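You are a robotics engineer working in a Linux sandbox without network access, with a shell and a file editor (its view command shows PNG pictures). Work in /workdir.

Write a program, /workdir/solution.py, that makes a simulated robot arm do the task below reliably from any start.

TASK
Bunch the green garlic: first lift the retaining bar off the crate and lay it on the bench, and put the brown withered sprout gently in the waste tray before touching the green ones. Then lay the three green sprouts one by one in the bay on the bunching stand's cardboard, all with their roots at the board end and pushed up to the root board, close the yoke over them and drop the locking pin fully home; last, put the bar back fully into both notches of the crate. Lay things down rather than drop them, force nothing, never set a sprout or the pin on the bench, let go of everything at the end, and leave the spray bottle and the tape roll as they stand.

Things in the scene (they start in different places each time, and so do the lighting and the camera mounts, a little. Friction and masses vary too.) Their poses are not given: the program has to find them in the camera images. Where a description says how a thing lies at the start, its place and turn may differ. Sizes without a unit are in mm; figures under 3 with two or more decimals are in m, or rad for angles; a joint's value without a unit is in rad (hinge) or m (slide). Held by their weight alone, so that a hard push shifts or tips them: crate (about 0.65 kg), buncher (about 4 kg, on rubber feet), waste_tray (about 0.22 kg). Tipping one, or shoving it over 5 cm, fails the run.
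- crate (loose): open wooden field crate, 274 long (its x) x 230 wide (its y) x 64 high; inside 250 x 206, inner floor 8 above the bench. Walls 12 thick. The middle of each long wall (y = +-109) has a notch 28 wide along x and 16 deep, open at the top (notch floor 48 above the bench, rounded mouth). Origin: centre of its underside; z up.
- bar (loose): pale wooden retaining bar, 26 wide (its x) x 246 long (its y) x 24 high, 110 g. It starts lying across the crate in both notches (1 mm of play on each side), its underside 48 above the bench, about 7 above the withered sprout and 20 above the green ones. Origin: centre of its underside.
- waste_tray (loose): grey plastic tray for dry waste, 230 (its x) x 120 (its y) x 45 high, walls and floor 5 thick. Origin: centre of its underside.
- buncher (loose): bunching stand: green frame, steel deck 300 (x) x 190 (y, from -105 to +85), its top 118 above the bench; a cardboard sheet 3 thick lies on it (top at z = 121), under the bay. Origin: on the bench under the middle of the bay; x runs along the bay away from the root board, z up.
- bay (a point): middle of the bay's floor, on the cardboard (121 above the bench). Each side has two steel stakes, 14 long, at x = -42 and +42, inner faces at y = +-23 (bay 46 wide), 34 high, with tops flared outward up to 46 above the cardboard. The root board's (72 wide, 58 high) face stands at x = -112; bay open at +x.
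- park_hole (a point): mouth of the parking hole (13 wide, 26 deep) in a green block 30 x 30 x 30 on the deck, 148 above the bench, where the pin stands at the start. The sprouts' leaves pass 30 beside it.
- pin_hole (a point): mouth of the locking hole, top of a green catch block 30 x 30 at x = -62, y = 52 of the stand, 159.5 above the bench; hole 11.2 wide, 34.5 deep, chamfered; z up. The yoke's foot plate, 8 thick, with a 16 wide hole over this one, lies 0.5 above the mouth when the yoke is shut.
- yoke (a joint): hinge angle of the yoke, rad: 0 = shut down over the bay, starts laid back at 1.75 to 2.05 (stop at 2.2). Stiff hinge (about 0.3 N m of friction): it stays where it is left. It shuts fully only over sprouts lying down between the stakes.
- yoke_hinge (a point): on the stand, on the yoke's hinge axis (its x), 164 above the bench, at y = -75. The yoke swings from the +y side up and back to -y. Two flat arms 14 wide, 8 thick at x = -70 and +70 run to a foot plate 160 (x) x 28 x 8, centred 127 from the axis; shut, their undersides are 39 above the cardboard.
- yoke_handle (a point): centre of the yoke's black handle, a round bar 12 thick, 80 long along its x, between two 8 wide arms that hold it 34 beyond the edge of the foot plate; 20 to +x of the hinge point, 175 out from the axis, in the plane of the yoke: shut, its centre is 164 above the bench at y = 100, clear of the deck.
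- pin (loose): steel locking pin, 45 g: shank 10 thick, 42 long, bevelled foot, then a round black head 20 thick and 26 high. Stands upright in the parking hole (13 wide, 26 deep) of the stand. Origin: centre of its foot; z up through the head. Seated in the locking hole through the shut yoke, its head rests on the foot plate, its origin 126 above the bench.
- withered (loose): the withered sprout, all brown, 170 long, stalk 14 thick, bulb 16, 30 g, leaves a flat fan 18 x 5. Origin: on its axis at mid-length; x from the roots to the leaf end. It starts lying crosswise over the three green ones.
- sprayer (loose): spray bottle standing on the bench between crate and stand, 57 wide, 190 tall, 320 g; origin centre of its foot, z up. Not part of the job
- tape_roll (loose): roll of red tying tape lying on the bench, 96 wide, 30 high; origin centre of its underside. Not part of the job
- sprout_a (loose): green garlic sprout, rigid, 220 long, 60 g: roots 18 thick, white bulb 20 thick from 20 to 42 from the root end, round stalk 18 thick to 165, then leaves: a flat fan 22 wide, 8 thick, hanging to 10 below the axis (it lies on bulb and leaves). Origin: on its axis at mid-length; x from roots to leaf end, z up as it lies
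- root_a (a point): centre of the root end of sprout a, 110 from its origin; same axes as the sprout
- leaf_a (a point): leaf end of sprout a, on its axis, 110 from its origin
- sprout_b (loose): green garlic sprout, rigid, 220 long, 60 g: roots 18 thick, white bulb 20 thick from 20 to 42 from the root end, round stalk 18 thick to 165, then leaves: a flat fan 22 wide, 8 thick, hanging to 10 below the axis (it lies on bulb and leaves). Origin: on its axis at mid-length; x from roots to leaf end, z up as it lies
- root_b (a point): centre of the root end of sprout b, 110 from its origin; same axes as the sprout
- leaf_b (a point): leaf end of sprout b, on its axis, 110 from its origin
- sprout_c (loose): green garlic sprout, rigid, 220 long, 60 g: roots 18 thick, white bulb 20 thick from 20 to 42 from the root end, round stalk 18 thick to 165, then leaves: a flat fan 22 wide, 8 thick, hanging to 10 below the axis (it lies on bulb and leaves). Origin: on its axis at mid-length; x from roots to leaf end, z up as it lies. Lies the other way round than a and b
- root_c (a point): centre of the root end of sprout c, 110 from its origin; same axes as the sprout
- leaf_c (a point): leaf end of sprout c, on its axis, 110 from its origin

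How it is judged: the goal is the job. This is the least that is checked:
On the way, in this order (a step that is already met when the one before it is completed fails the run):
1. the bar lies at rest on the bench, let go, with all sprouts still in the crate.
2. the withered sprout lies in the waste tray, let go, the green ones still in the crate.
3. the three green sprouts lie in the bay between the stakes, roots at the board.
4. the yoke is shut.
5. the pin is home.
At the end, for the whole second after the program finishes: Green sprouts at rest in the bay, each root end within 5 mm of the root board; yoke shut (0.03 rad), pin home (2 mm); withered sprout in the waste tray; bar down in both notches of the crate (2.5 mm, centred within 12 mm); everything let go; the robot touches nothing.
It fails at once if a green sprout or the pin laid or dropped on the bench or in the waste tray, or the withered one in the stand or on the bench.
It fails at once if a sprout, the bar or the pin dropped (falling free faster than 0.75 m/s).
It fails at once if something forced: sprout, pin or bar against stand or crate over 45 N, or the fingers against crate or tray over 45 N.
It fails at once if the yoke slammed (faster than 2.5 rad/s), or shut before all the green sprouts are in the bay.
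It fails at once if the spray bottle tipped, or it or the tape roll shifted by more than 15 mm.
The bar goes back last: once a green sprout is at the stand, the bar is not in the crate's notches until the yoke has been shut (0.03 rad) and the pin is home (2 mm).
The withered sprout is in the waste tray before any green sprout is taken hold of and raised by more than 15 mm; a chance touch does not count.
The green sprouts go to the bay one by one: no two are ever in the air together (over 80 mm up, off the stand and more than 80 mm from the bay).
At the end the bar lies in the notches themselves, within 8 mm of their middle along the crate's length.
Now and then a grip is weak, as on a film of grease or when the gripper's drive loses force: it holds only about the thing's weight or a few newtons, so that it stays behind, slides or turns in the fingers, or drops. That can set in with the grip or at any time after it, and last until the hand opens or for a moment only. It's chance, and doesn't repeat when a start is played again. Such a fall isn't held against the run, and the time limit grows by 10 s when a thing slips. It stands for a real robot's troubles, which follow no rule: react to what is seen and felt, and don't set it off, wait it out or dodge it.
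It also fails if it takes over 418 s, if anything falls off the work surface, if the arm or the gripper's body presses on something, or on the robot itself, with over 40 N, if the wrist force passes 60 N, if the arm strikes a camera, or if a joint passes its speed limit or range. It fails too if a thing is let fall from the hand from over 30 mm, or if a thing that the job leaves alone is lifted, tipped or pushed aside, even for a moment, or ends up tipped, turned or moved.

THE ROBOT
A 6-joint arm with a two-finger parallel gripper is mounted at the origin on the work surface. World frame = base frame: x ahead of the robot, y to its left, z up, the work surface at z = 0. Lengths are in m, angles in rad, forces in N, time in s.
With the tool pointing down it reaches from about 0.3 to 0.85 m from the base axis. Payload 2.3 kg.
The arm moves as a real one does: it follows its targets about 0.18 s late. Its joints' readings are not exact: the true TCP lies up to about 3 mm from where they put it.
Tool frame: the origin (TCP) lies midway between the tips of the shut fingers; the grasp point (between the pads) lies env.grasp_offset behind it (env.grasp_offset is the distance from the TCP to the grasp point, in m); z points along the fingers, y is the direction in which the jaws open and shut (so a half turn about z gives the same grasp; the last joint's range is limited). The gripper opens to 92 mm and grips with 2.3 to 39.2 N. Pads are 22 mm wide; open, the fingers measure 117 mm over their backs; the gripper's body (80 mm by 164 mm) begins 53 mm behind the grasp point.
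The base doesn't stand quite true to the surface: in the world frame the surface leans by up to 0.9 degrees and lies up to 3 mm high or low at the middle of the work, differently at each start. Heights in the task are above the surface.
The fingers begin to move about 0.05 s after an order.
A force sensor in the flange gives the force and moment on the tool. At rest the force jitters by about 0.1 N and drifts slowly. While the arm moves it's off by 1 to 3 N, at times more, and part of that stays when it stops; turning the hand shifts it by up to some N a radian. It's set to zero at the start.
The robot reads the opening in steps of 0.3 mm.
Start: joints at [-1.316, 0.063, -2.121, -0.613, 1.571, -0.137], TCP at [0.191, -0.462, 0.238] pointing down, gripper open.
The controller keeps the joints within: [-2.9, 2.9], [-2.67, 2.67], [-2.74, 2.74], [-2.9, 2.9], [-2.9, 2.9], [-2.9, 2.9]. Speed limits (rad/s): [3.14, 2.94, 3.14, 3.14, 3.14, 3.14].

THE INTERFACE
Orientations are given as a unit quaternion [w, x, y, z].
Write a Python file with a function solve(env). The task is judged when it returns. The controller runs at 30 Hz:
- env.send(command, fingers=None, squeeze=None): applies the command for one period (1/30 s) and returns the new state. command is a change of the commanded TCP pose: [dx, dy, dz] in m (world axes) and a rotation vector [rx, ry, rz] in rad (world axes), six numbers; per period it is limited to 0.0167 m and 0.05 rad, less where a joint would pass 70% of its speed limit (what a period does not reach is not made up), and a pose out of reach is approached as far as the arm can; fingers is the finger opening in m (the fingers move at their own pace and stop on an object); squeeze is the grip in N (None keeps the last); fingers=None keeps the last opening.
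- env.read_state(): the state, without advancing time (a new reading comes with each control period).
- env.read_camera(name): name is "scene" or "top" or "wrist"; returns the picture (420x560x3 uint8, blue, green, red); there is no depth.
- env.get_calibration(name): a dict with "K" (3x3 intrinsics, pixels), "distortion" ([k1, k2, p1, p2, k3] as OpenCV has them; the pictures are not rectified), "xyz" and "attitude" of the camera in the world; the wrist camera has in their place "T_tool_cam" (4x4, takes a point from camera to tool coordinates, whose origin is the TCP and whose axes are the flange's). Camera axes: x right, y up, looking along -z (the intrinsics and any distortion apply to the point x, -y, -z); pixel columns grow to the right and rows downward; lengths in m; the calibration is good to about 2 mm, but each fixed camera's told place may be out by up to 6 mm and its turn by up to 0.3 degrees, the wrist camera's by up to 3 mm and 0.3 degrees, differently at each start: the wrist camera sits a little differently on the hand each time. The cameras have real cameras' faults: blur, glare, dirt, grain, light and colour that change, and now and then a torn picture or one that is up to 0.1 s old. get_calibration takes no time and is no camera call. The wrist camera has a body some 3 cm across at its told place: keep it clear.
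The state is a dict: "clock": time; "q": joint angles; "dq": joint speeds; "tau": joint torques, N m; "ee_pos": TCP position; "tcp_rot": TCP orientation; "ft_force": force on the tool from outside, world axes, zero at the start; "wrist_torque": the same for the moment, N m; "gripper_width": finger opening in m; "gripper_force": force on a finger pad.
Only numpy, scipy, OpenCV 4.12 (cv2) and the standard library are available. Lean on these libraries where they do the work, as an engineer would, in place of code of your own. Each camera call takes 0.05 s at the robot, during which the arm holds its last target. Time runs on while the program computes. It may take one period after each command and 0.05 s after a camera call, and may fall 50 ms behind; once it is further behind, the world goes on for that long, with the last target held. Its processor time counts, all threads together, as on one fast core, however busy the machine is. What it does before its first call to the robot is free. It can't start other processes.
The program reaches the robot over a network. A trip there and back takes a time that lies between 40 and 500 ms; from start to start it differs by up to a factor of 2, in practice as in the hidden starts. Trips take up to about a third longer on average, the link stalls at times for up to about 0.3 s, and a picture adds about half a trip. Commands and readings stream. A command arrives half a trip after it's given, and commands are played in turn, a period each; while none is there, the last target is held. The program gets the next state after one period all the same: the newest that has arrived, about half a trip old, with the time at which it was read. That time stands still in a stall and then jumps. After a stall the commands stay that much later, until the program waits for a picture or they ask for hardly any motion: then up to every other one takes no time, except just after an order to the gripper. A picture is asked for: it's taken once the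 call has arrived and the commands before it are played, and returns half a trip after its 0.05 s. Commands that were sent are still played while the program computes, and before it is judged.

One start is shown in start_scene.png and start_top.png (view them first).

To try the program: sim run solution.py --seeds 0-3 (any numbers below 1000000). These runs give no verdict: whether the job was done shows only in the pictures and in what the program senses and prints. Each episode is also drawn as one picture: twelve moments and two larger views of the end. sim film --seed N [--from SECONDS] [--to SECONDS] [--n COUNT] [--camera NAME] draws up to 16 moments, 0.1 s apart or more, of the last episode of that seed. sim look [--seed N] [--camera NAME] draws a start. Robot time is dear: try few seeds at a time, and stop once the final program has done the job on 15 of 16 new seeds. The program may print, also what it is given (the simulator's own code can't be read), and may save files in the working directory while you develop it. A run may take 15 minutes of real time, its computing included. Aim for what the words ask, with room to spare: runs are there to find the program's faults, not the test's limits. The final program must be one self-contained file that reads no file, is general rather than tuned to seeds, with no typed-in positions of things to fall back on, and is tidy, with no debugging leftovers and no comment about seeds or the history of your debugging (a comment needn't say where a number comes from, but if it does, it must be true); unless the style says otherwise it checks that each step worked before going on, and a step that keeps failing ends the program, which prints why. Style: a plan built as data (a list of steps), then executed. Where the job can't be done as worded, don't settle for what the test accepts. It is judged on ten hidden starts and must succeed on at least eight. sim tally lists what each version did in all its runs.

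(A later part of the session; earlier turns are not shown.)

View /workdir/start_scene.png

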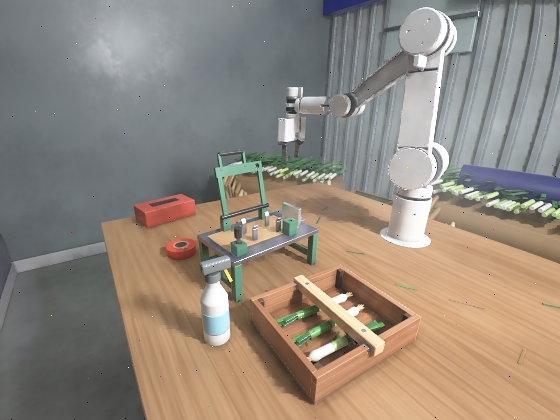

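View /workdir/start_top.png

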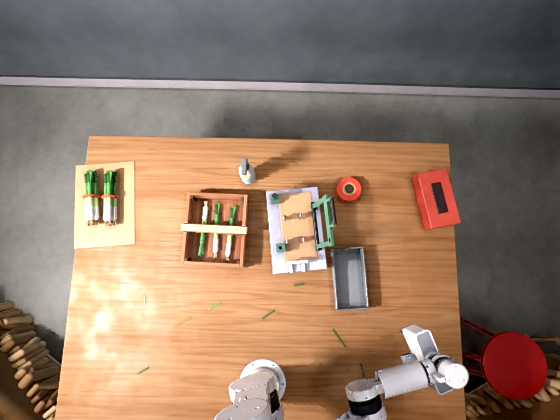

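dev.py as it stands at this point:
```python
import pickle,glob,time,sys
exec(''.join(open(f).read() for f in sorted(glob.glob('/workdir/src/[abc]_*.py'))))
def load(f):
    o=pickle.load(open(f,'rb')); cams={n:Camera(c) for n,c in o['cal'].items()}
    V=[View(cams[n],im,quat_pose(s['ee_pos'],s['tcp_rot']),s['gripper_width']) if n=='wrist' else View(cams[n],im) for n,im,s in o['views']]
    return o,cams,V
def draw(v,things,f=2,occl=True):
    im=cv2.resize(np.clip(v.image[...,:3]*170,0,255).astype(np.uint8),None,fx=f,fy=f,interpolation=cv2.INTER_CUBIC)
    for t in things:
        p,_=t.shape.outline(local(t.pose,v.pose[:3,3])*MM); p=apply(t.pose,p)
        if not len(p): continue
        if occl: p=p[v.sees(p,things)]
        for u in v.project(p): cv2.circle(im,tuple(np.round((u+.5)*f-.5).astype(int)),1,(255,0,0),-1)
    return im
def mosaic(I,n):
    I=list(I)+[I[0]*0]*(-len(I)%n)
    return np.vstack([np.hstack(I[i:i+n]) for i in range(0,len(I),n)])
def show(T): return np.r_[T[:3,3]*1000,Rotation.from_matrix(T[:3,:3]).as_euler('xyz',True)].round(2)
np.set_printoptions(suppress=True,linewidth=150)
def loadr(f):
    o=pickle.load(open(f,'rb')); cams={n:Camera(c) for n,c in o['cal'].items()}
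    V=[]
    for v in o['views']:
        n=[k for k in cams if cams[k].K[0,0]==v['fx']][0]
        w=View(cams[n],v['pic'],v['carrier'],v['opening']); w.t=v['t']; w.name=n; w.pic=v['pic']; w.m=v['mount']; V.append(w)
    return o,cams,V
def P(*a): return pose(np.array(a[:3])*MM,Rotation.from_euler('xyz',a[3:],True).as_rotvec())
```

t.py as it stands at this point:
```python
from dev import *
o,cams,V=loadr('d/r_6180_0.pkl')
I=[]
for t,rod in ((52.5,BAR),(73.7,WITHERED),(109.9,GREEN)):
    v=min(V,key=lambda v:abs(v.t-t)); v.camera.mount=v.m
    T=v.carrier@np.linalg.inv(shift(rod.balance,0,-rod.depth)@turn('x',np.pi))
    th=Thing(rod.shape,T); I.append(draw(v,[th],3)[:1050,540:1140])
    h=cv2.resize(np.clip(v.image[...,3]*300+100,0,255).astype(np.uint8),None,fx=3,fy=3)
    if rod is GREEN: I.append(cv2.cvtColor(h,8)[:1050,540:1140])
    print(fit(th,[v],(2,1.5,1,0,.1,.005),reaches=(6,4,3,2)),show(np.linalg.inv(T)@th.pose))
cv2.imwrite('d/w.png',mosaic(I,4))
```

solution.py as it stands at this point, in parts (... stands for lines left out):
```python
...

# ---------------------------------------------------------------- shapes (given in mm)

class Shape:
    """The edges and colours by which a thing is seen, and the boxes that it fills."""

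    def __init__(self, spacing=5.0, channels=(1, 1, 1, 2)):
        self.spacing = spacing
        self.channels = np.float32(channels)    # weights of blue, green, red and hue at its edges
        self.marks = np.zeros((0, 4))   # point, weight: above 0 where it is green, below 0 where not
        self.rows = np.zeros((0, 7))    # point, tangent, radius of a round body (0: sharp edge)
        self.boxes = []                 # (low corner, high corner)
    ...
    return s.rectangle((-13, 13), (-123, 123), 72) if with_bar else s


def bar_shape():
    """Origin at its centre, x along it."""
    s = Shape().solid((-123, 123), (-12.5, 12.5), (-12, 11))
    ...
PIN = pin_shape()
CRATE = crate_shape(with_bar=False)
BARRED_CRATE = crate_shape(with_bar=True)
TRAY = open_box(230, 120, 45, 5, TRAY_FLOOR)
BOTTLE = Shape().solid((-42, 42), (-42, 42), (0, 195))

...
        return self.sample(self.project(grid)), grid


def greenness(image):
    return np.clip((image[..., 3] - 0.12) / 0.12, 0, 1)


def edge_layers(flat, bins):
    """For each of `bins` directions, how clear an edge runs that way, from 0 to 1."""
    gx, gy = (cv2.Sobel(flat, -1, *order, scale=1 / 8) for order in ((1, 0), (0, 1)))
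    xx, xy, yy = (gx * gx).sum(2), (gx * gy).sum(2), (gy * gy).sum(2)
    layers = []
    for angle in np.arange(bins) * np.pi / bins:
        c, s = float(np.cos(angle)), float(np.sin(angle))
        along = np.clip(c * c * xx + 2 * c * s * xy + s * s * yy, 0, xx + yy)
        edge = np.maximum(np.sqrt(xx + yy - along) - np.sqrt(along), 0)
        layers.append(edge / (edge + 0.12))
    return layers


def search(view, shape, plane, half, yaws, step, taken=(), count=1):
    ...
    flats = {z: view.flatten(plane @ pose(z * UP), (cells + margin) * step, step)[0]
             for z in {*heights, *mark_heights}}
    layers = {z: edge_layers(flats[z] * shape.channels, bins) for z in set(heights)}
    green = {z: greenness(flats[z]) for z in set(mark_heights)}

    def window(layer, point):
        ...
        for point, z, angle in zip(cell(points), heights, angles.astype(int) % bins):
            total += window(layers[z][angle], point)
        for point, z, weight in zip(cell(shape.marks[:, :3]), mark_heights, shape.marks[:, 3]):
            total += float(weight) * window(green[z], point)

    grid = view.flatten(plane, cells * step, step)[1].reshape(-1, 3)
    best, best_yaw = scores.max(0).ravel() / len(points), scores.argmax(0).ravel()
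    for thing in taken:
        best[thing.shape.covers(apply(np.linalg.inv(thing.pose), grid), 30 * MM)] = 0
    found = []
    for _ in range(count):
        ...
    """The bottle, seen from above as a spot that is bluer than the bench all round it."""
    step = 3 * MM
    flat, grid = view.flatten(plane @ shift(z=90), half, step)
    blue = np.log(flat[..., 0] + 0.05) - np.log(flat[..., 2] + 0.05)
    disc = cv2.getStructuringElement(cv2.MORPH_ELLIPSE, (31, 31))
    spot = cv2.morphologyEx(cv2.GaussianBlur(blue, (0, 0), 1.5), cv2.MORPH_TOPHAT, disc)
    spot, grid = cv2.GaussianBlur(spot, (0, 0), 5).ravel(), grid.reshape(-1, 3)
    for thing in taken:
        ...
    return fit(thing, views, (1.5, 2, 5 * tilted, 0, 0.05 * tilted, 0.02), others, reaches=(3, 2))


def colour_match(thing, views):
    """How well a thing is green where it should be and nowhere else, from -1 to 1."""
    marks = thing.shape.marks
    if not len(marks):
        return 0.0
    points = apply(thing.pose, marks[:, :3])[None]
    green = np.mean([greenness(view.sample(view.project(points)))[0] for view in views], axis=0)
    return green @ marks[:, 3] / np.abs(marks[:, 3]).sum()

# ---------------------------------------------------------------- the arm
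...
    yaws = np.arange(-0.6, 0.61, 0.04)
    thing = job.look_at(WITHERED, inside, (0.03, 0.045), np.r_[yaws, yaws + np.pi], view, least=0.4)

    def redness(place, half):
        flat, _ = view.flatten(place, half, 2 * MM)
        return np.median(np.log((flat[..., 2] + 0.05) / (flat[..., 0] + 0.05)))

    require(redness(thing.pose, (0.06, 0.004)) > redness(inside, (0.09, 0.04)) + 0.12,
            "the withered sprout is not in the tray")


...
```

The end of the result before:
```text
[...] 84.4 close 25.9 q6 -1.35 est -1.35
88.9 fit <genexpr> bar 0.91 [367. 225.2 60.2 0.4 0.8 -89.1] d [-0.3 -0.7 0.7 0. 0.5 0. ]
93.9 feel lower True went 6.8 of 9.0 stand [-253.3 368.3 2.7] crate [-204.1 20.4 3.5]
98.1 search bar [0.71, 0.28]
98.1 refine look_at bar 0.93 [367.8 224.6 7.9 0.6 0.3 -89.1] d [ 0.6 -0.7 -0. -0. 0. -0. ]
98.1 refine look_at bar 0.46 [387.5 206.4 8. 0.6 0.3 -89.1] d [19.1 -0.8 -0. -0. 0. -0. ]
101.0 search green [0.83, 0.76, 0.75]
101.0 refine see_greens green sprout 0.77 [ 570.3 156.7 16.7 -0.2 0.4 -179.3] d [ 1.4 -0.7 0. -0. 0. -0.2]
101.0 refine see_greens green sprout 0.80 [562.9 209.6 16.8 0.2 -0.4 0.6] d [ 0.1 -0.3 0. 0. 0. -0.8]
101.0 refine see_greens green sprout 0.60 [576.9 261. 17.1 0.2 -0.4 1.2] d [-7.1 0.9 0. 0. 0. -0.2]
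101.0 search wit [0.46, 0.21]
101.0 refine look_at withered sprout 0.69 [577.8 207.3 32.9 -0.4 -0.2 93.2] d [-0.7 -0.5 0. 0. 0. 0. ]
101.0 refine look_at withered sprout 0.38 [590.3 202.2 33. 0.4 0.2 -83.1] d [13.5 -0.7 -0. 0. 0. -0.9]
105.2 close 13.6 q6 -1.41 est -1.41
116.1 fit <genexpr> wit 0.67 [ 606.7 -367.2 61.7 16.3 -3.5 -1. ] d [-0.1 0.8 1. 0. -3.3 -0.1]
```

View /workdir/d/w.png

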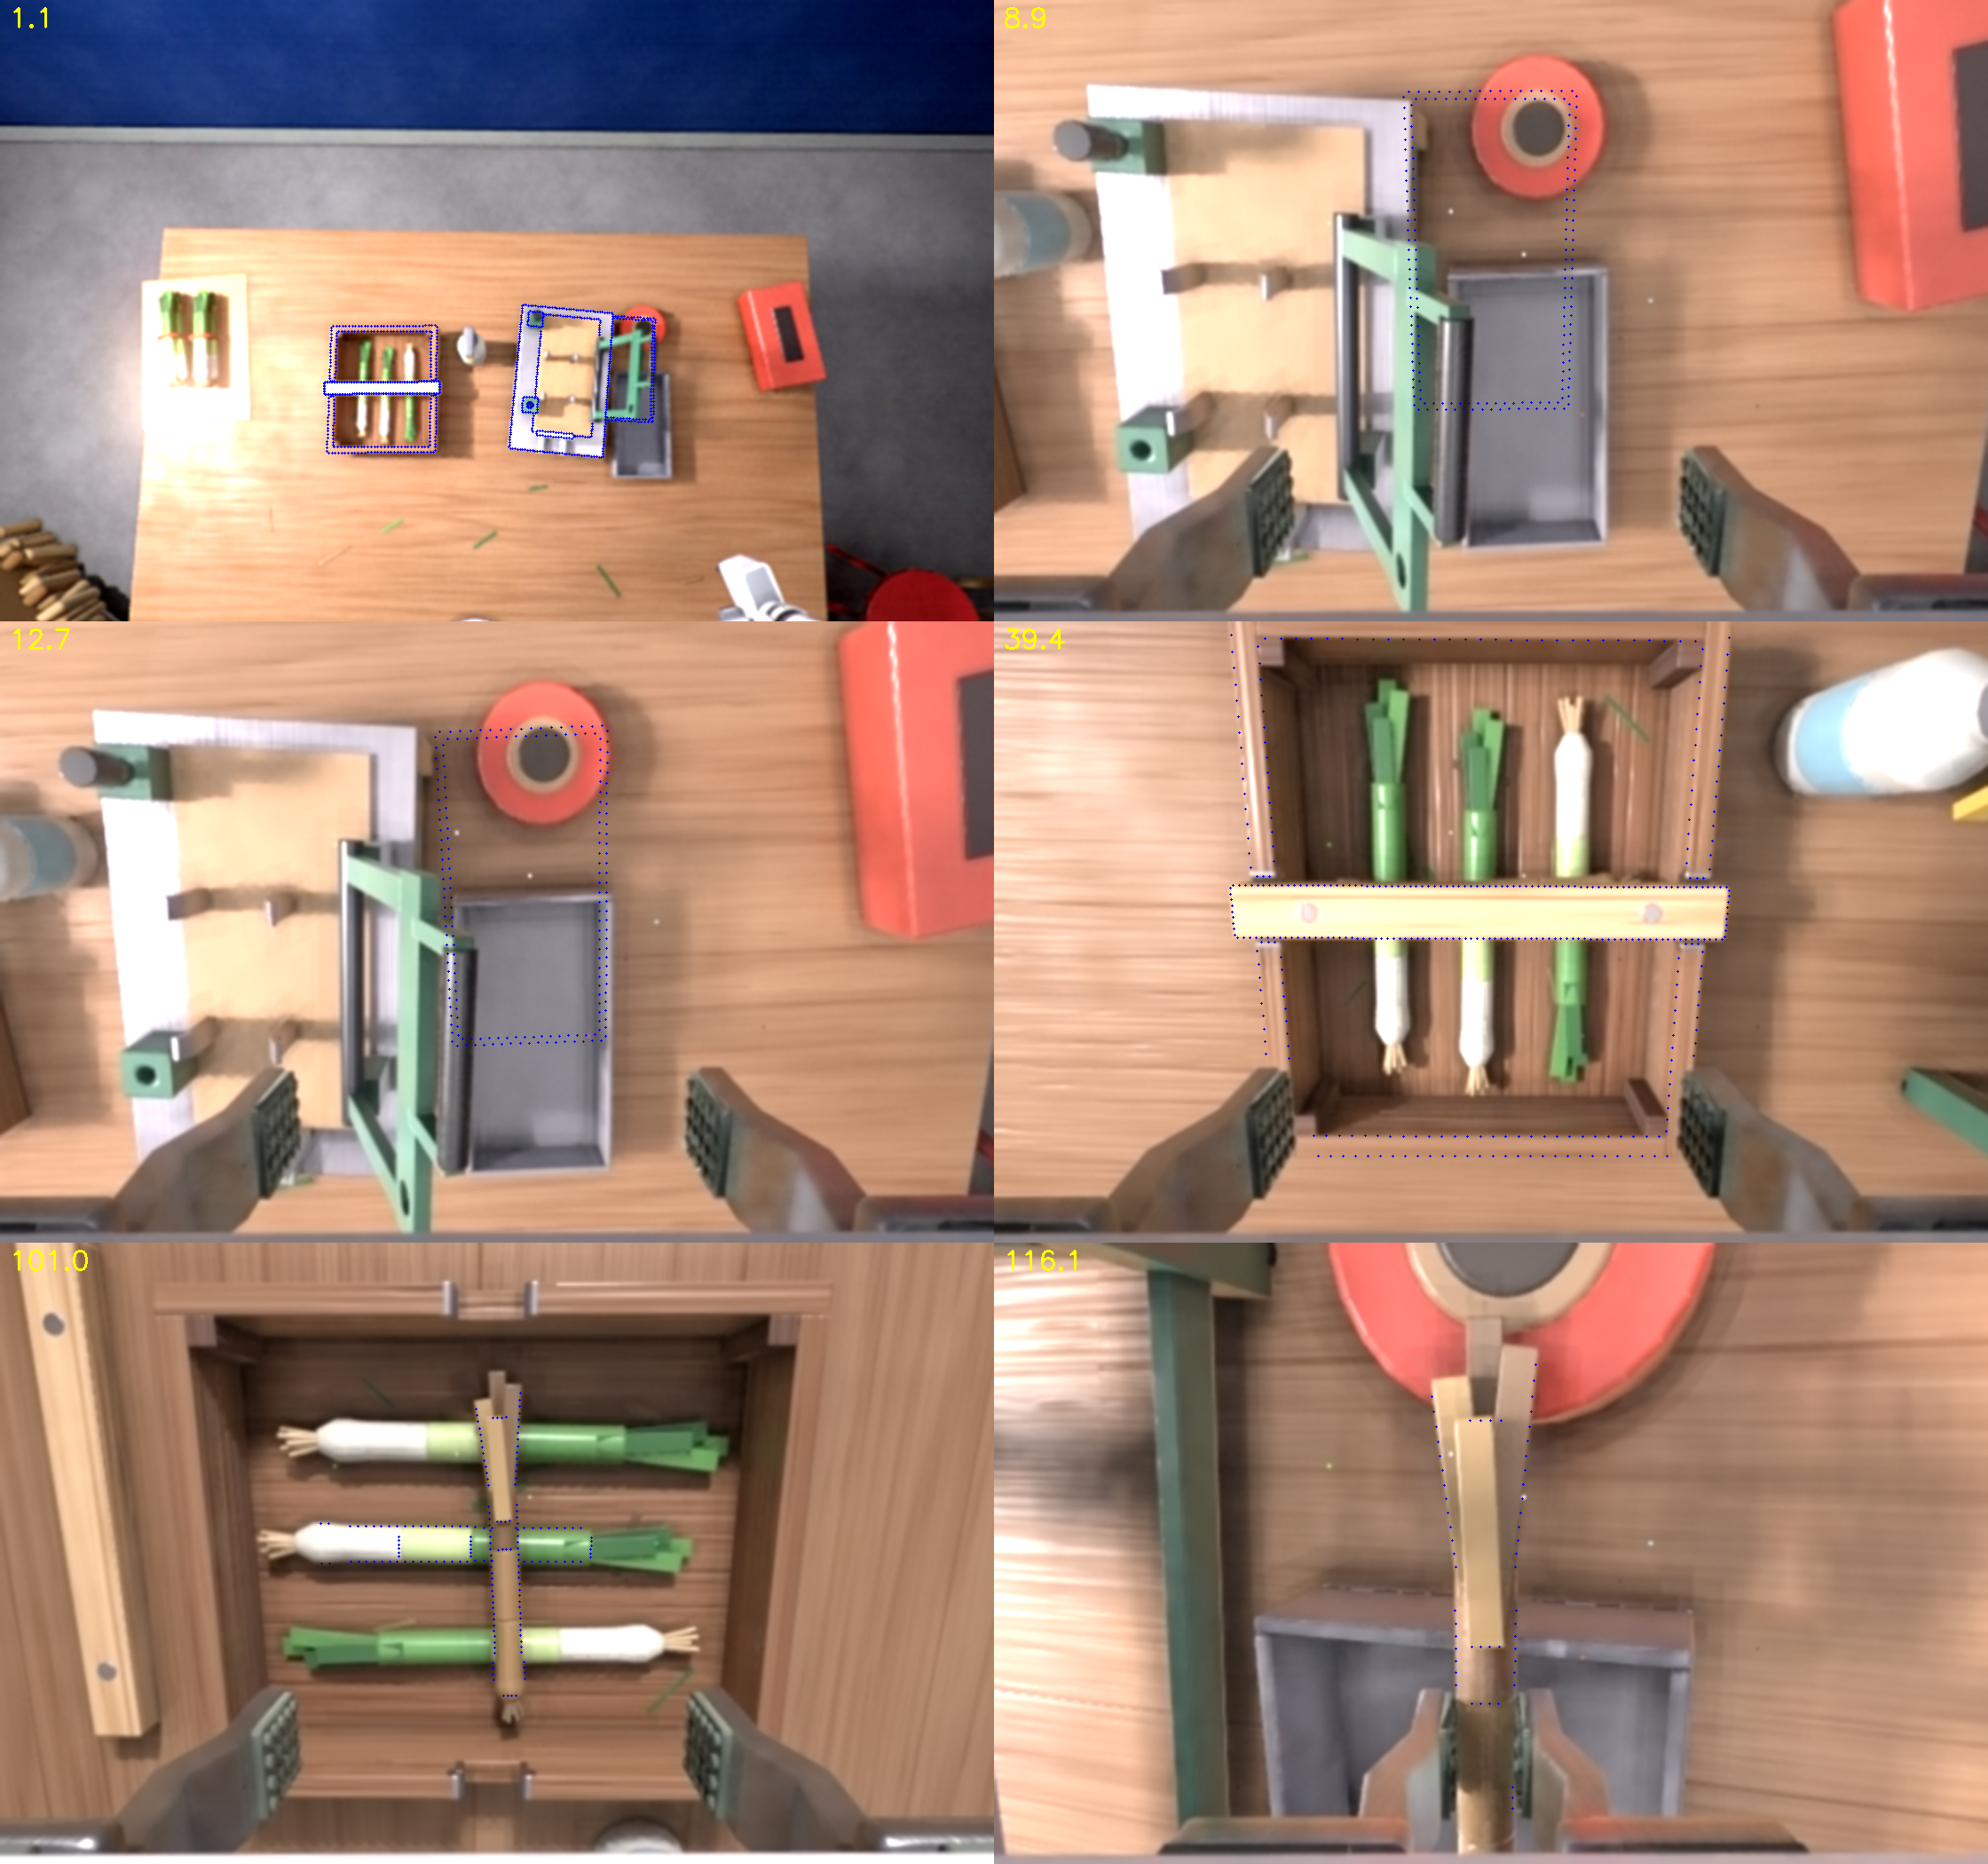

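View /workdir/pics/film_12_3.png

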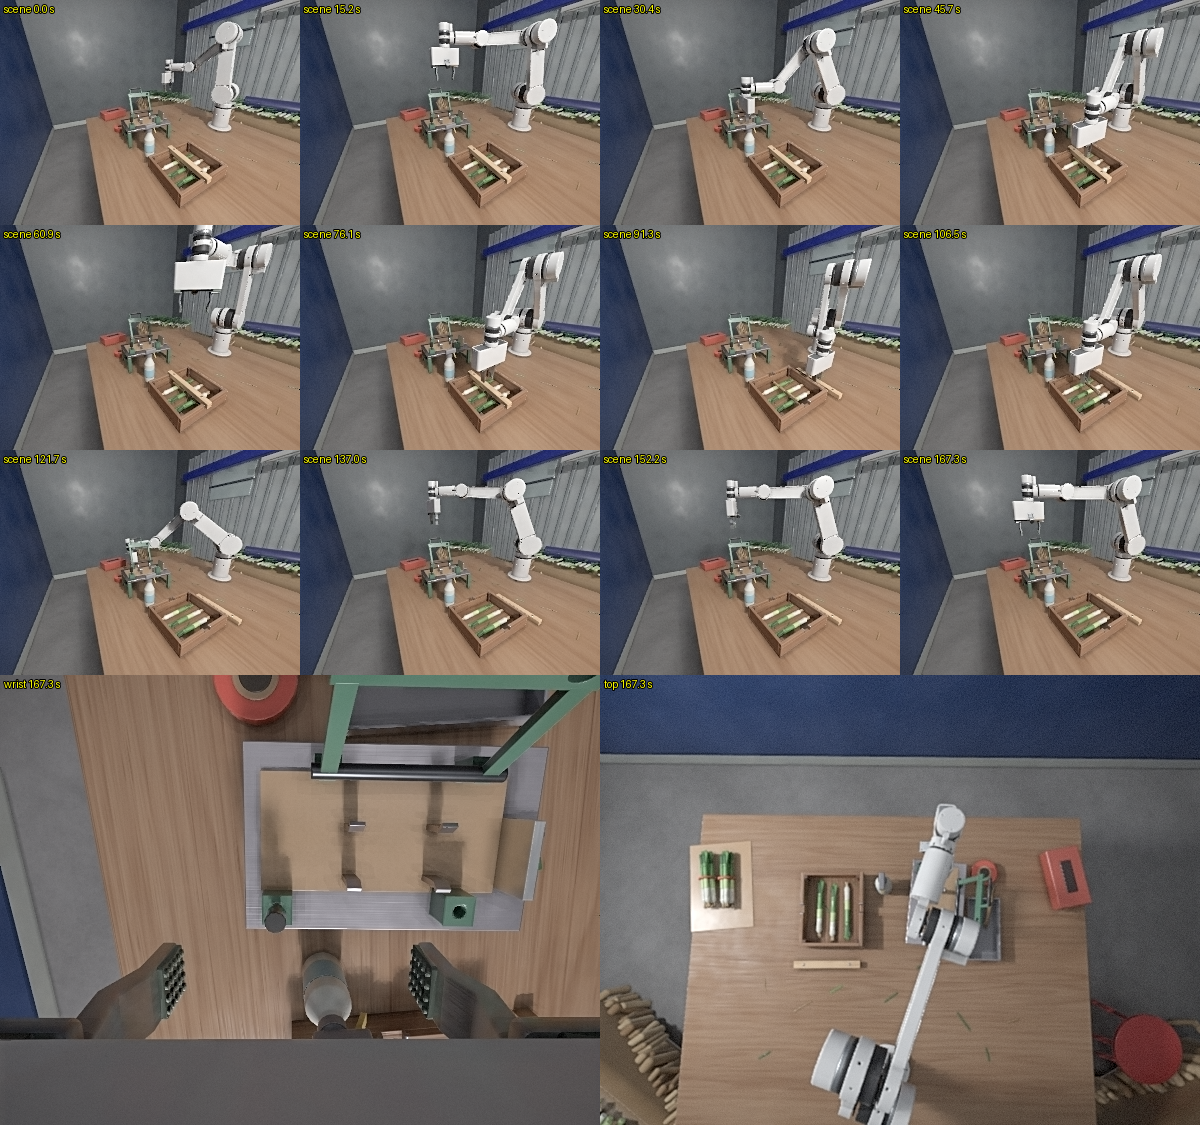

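```bash
cd /workdir; cat > ed.py <<'E'
def sub(s,a,b):
    assert a in s,a
    return s.replace(a,b)
def between(s,a,b,new):
    i=s.index(a); j=s.index(b,i); return s[:i]+new+s[j:]
class F:
    def __init__(s,n):
        import glob; s.p=glob.glob('/workdir/src/%s_*'%n)[0]; s.t=open(s.p).read()
    def __enter__(s): return s
    def __exit__(s,e,*a):
        if not e: open(s.p,'w').write(s.t)
    def sub(s,a,b): s.t=sub(s.t,a,b)
    def between(s,a,b,n): s.t=between(s.t,a,b,n)
E
python3 - <<'E'
from ed import *
with F('a') as f:
    f.sub('''class Shape:''','''def greenness(image):
    """From 0 to 1, for an image with a View's four channels."""
    return np.clip((image[..., 3] - 0.12) / 0.12, 0, 1)


def blueness(image):
    return np.log((image[..., 0] + 0.05) / (image[..., 2] + 0.05))


def greyness(image):
    """From 0, on the bench that fills most of the image, to 1 on what is neither red nor green."""
    blue = blueness(image)
    return np.clip(3 * (1 - blue / min(np.median(blue), -0.15)) - 1, 0, 1) * (1 - greenness(image))


class Shape:''')
    f.sub("channels=(1, 1, 1, 2)):","channels=(1, 1, 1, 2), colour=greenness):")
    f.sub("        self.marks = np.zeros((0, 4))   # point, weight: above 0 where it is green, below 0 where not","        self.colour = colour\n        self.marks = np.zeros((0, 4))   # point, weight: above 0 where it has its colour, below 0 where not")
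with F('b') as f:
    f.sub("def bar_shape",'''def tray_shape():
    s = open_box(230, 120, 45, 5, TRAY_FLOOR)
    s.colour = greyness
    for y in (-45, -15, 15, 45):
        s.mark(range(-100, 101, 25), y, 45, 3).mark((-130, 130), y, 45, -3)
    return s.mark(range(-100, 101, 25), -78, 45, -3).mark(range(-100, 101, 25), 78, 45, -3)


def bar_shape''')
    f.sub("TRAY = open_box(230, 120, 45, 5, TRAY_FLOOR)","TRAY = tray_shape()")
with F('c') as f:
    f.between("def greenness","def edge_layers","")
    f.sub("green = {z: greenness(flats[z])","colours = {z: shape.colour(flats[z])"); f.sub("window(green[z]","window(colours[z]")
    f.sub("    blue = np.log(flat[..., 0] + 0.05) - np.log(flat[..., 2] + 0.05)\n",""); f.sub("GaussianBlur(blue,","GaussianBlur(blueness(flat),")
    f.sub("grid), 30 * MM)] = 0","grid), 50 * MM)] = 0")
    f.between("def colour_match","    marks = thing",'''def colour_match(thing, views):
    """How well a thing has its colour where it should and nowhere else, from -1 to 1."""
''')
    f.between("    green = np.mean([greenness","np.abs(marks",'''    colour = np.mean([cv2.remap(thing.shape.colour(view.image), view.project(points).astype(np.float32),
                                None, cv2.INTER_LINEAR)[0] for view in views], axis=0)
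    return colour @ marks[:, 3] / ''')
with F('f') as f:
    f.between("    def redness","            \"the withered sprout is not in",'''    on_it, all_over = (np.median(blueness(view.flatten(place, half, 2 * MM)[0]))
                       for place, half in ((thing.pose, (0.06, 0.004)), (inside, (0.09, 0.04))))
    require(on_it < all_over - 0.12,
''')
E
rm pics/look_*; for s in $(seq 1 30); do sim look --seed $s --camera top >/dev/null; done; ls pics | grep look | head -3
cat > t.py <<'E'
from dev import *
import re
o=pickle.load(open('d/r_6180_1.pkl','rb')); cam=Camera(o['cal']['top']); I=[]
ALL=np.arange(-np.pi,np.pi,.05); HALF=np.arange(-np.pi/2,np.pi/2,.05)
for f in sorted(glob.glob('pics/look_*'),key=lambda s:int(re.findall(r'\d+',s)[0])):
    top=View(cam,cv2.imread(f)); th=[]; out=[]
    for s,ys in ((STAND,ALL),(BARRED_CRATE,HALF),(TRAY,HALF)):
        (sc,x),(s2,_)=search(top,s,shift(560),(.26,.5),ys,.004,th,2); fit(x,[top],(8,8,0,0,0,.05),th,reaches=(2.5,2)); th.append(x); out.append('%.2f/%.2f'%(sc,s2))
    b=find_bottle(top,pose((th[0].pose[:3,3]+th[1].pose[:3,3])/2),(.3,.15),th)
    print(f,out,show(th[0].pose)[[0,1,5]].round(),show(th[1].pose)[[0,1,5]].round(),'tray',show(np.linalg.inv(th[0].pose)@th[2].pose)[[0,1,5]].round(),'bottle',local(th[1].pose,b.pose[:3,3])[:2].round(),local(th[0].pose,b.pose[:3,3])[:2].round())
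    b.shape=Shape().circle((0,0,90),28)
    I.append(cv2.resize(draw(top,th+[b],2,False)[260:680,280:840],None,fx=.7,fy=.7,interpolation=cv2.INTER_AREA))
cv2.imwrite('d/w.png',mosaic(I,5))
E
python3 t.py
```

View /workdir/d/w.png

```text
look_21.png
look_22.png
look_23.png
pics/look_21.png ['0.51/0.35', '0.54/0.33', '1.06/0.54'] [569. -71.  -1.] [530. 238.   6.] tray [ -68. -249.    3.] bottle [ 161. -178.] [136. 152.]
pics/look_22.png ['0.63/0.42', '0.64/0.42', '1.04/0.53'] [ 532. -134.   -6.] [560. 183.  -5.] tray [-113. -245.   -1.] bottle [ 187. -160.] [185. 160.]
pics/look_23.png ['0.64/0.41', '0.59/0.36', '0.82/0.54'] [ 612. -160.   -5.] [598. 208.   1.] tray [ -67. -196.    4.] bottle [  85. -189.] [ 58. 187.]
pics/look_24.png ['0.64/0.37', '0.59/0.36', '1.03/0.57'] [494. -87.  -2.] [544. 242.  -4.] tray [ -23. -276.    4.] bottle [ 108. -179.] [139. 149.]
pics/look_25.png ['0.58/0.38', '0.55/0.32', '1.05/0.50'] [566. -97.  -5.] [594. 239.  -2.] tray [-133. -243.    1.] bottle [ 119. -203.] [128. 141.]
pics/look_26.png ['0.62/0.43', '0.61/0.37', '1.02/0.49'] [ 573. -148.   -2.] [550. 251.  -2.] tray [-125. -230.    9.] bottle [ 150. -204.] [112. 196.]
pics/look_27.png ['0.64/0.39', '0.59/0.34', '1.03/0.51'] [ 552. -121.    4.] [560. 224.  -5.] tray [ -68. -287.   -8.] bottle [ 200. -178.] [202. 140.]
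pics/look_28.png ['0.73/0.45', '0.69/0.43', '1.19/0.58'] [ 559. -144.   -3.] [524. 265.   3.] tray [-156. -264.   -1.] bottle [ 142. -255.] [113. 168.]
pics/look_29.png ['0.42/0.34', '0.43/0.27', '0.97/0.48'] [533. -97.   6.] [537. 268.   3.] tray [-131. -266.  -13.] bottle [  55. -204.] [ 87. 157.]
pics/look_30.png ['0.61/0.37', '0.55/0.33', '1.04/0.48'] [ 593. -118.    7.] [542. 253.  -3.] tray [-124. -282.   -8.] bottle [ 163. -188.] [124. 163.]
pics/look_31.png ['0.29/0.27', '0.33/0.21', '0.85/0.50'] [ 525. -188.   -4.] [521. 257.  -5.] tray [ -18. -219.    1.] bottle [ 200. -247.] [159. 192.]
pics/look_32.png ['0.63/0.39', '0.61/0.36', '0.96/0.53'] [ 551. -112.   -5.] [579. 254.  -5.] tray [ -17. -268.    6.] bottle [ 166. -218.] [163. 150.]
pics/look_33.png ['0.72/0.42', '0.61/0.37', '0.98/0.55'] [541. -68.  -5.] [588. 193.  -2.] tray [  38. -247.   12.] bottle [ 177. -275.] [216.  -0.]
pics/look_34.png ['0.62/0.41', '0.60/0.35', '0.97/0.55'] [ 586. -110.    3.] [547. 228.   5.] tray [ -95. -228.  -11.] bottle [ 142. -174.] [129. 171.]
pics/look_35.png ['0.70/0.42', '0.58/0.34', '0.85/0.45'] [ 539. -191.   -0.] [552. 222.  -4.] tray [ -94. -210.    5.] bottle [  97. -194.] [ 97. 212.]
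pics/look_36.png ['0.61/0.41', '0.58/0.33', '0.88/0.54'] [ 514. -203.    6.] [534. 248.  -2.] tray [ -65. -238.   -1.] bottle [ 191. -226.] [226. 198.]
pics/look_37.png ['0.64/0.43', '0.61/0.36', '0.88/0.48'] [ 511. -183.    0.] [571. 252.  -3.] tray [ -99. -221.    2.] bottle [ 133. -229.] [180. 199.]
pics/look_38.png ['0.37/0.35', '0.29/0.25', '0.55/0.55'] [531. 199.  -5.] [ 505. -272.  -84.] tray [ 195. -306.   95.] bottle [-180.  -35.] [ -53. -301.]
pics/look_39.png ['0.65/0.37', '0.58/0.33', '1.02/0.48'] [ 554. -156.    1.] [556. 235.  -5.] tray [-114. -247.   -2.] bottle [ 136. -175.] [125. 202.]
pics/look_40.png ['0.60/0.40', '0.55/0.34', '0.91/0.47'] [ 530. -147.    6.] [540. 264.   0.] tray [-131. -203.  -10.] bottle [ 127. -251.] [154. 145.]
pics/look_41.png ['0.65/0.38', '0.54/0.36', '1.06/0.57'] [563. -51.  -6.] [550. 212.  -7.] tray [  -3. -351.    8.] bottle [ 194. -110.] [153. 149.]
pics/look_42.png ['0.57/0.41', '0.60/0.35', '0.89/0.44'] [ 570. -123.    5.] [571. 249.   3.] tray [-180. -269.  -12.] bottle [ 120. -186.] [146. 180.]
pics/look_43.png ['0.64/0.42', '0.61/0.35', '0.95/0.52'] [ 567. -158.   -4.] [547. 266.  -5.] tray [ -88. -216.    2.] bottle [ 134. -264.] [ 78. 155.]
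pics/look_44.png ['0.68/0.44', '0.63/0.39', '1.06/0.47'] [529. -85.  -5.] [528. 225.   0.] tray [ -69. -238.    4.] bottle [ 111. -182.] [ 98. 137.]
pics/look_45.png ['0.62/0.38', '0.58/0.31', '0.98/0.48'] [ 517. -165.    6.] [556. 211.   0.] tray [ -64. -245.    3.] bottle [  96. -183.] [157. 178.]
pics/look_46.png ['0.68/0.41', '0.65/0.40', '1.08/0.60'] [ 537. -143.   -5.] [539. 280.   3.] tray [ -88. -286.    2.] bottle [ 156. -249.] [153. 195.]
pics/look_47.png ['0.64/0.43', '0.60/0.38', '1.11/0.50'] [ 607. -101.   -5.] [551. 237.  -3.] tray [-134. -257.   -1.] bottle [ 154. -179.] [ 76. 158.]
pics/look_48.png ['0.62/0.43', '0.60/0.37', '0.99/0.52'] [536. -74.   7.] [561. 238.  -5.] tray [ -69. -255.   -0.] bottle [ 202. -214.] [216.  54.]
pics/look_49.png ['0.64/0.43', '0.62/0.40', '1.05/0.49'] [ 504. -151.    0.] [532. 198.  -2.] tray [ -24. -299.    4.] bottle [ 138. -177.] [162. 168.]
pics/look_50.png ['0.65/0.39', '0.62/0.38', '1.02/0.51'] [ 575. -131.   -4.] [563. 189.   2.] tray [-134. -263.    9.] bottle [ 158. -182.] [142. 156.]
```

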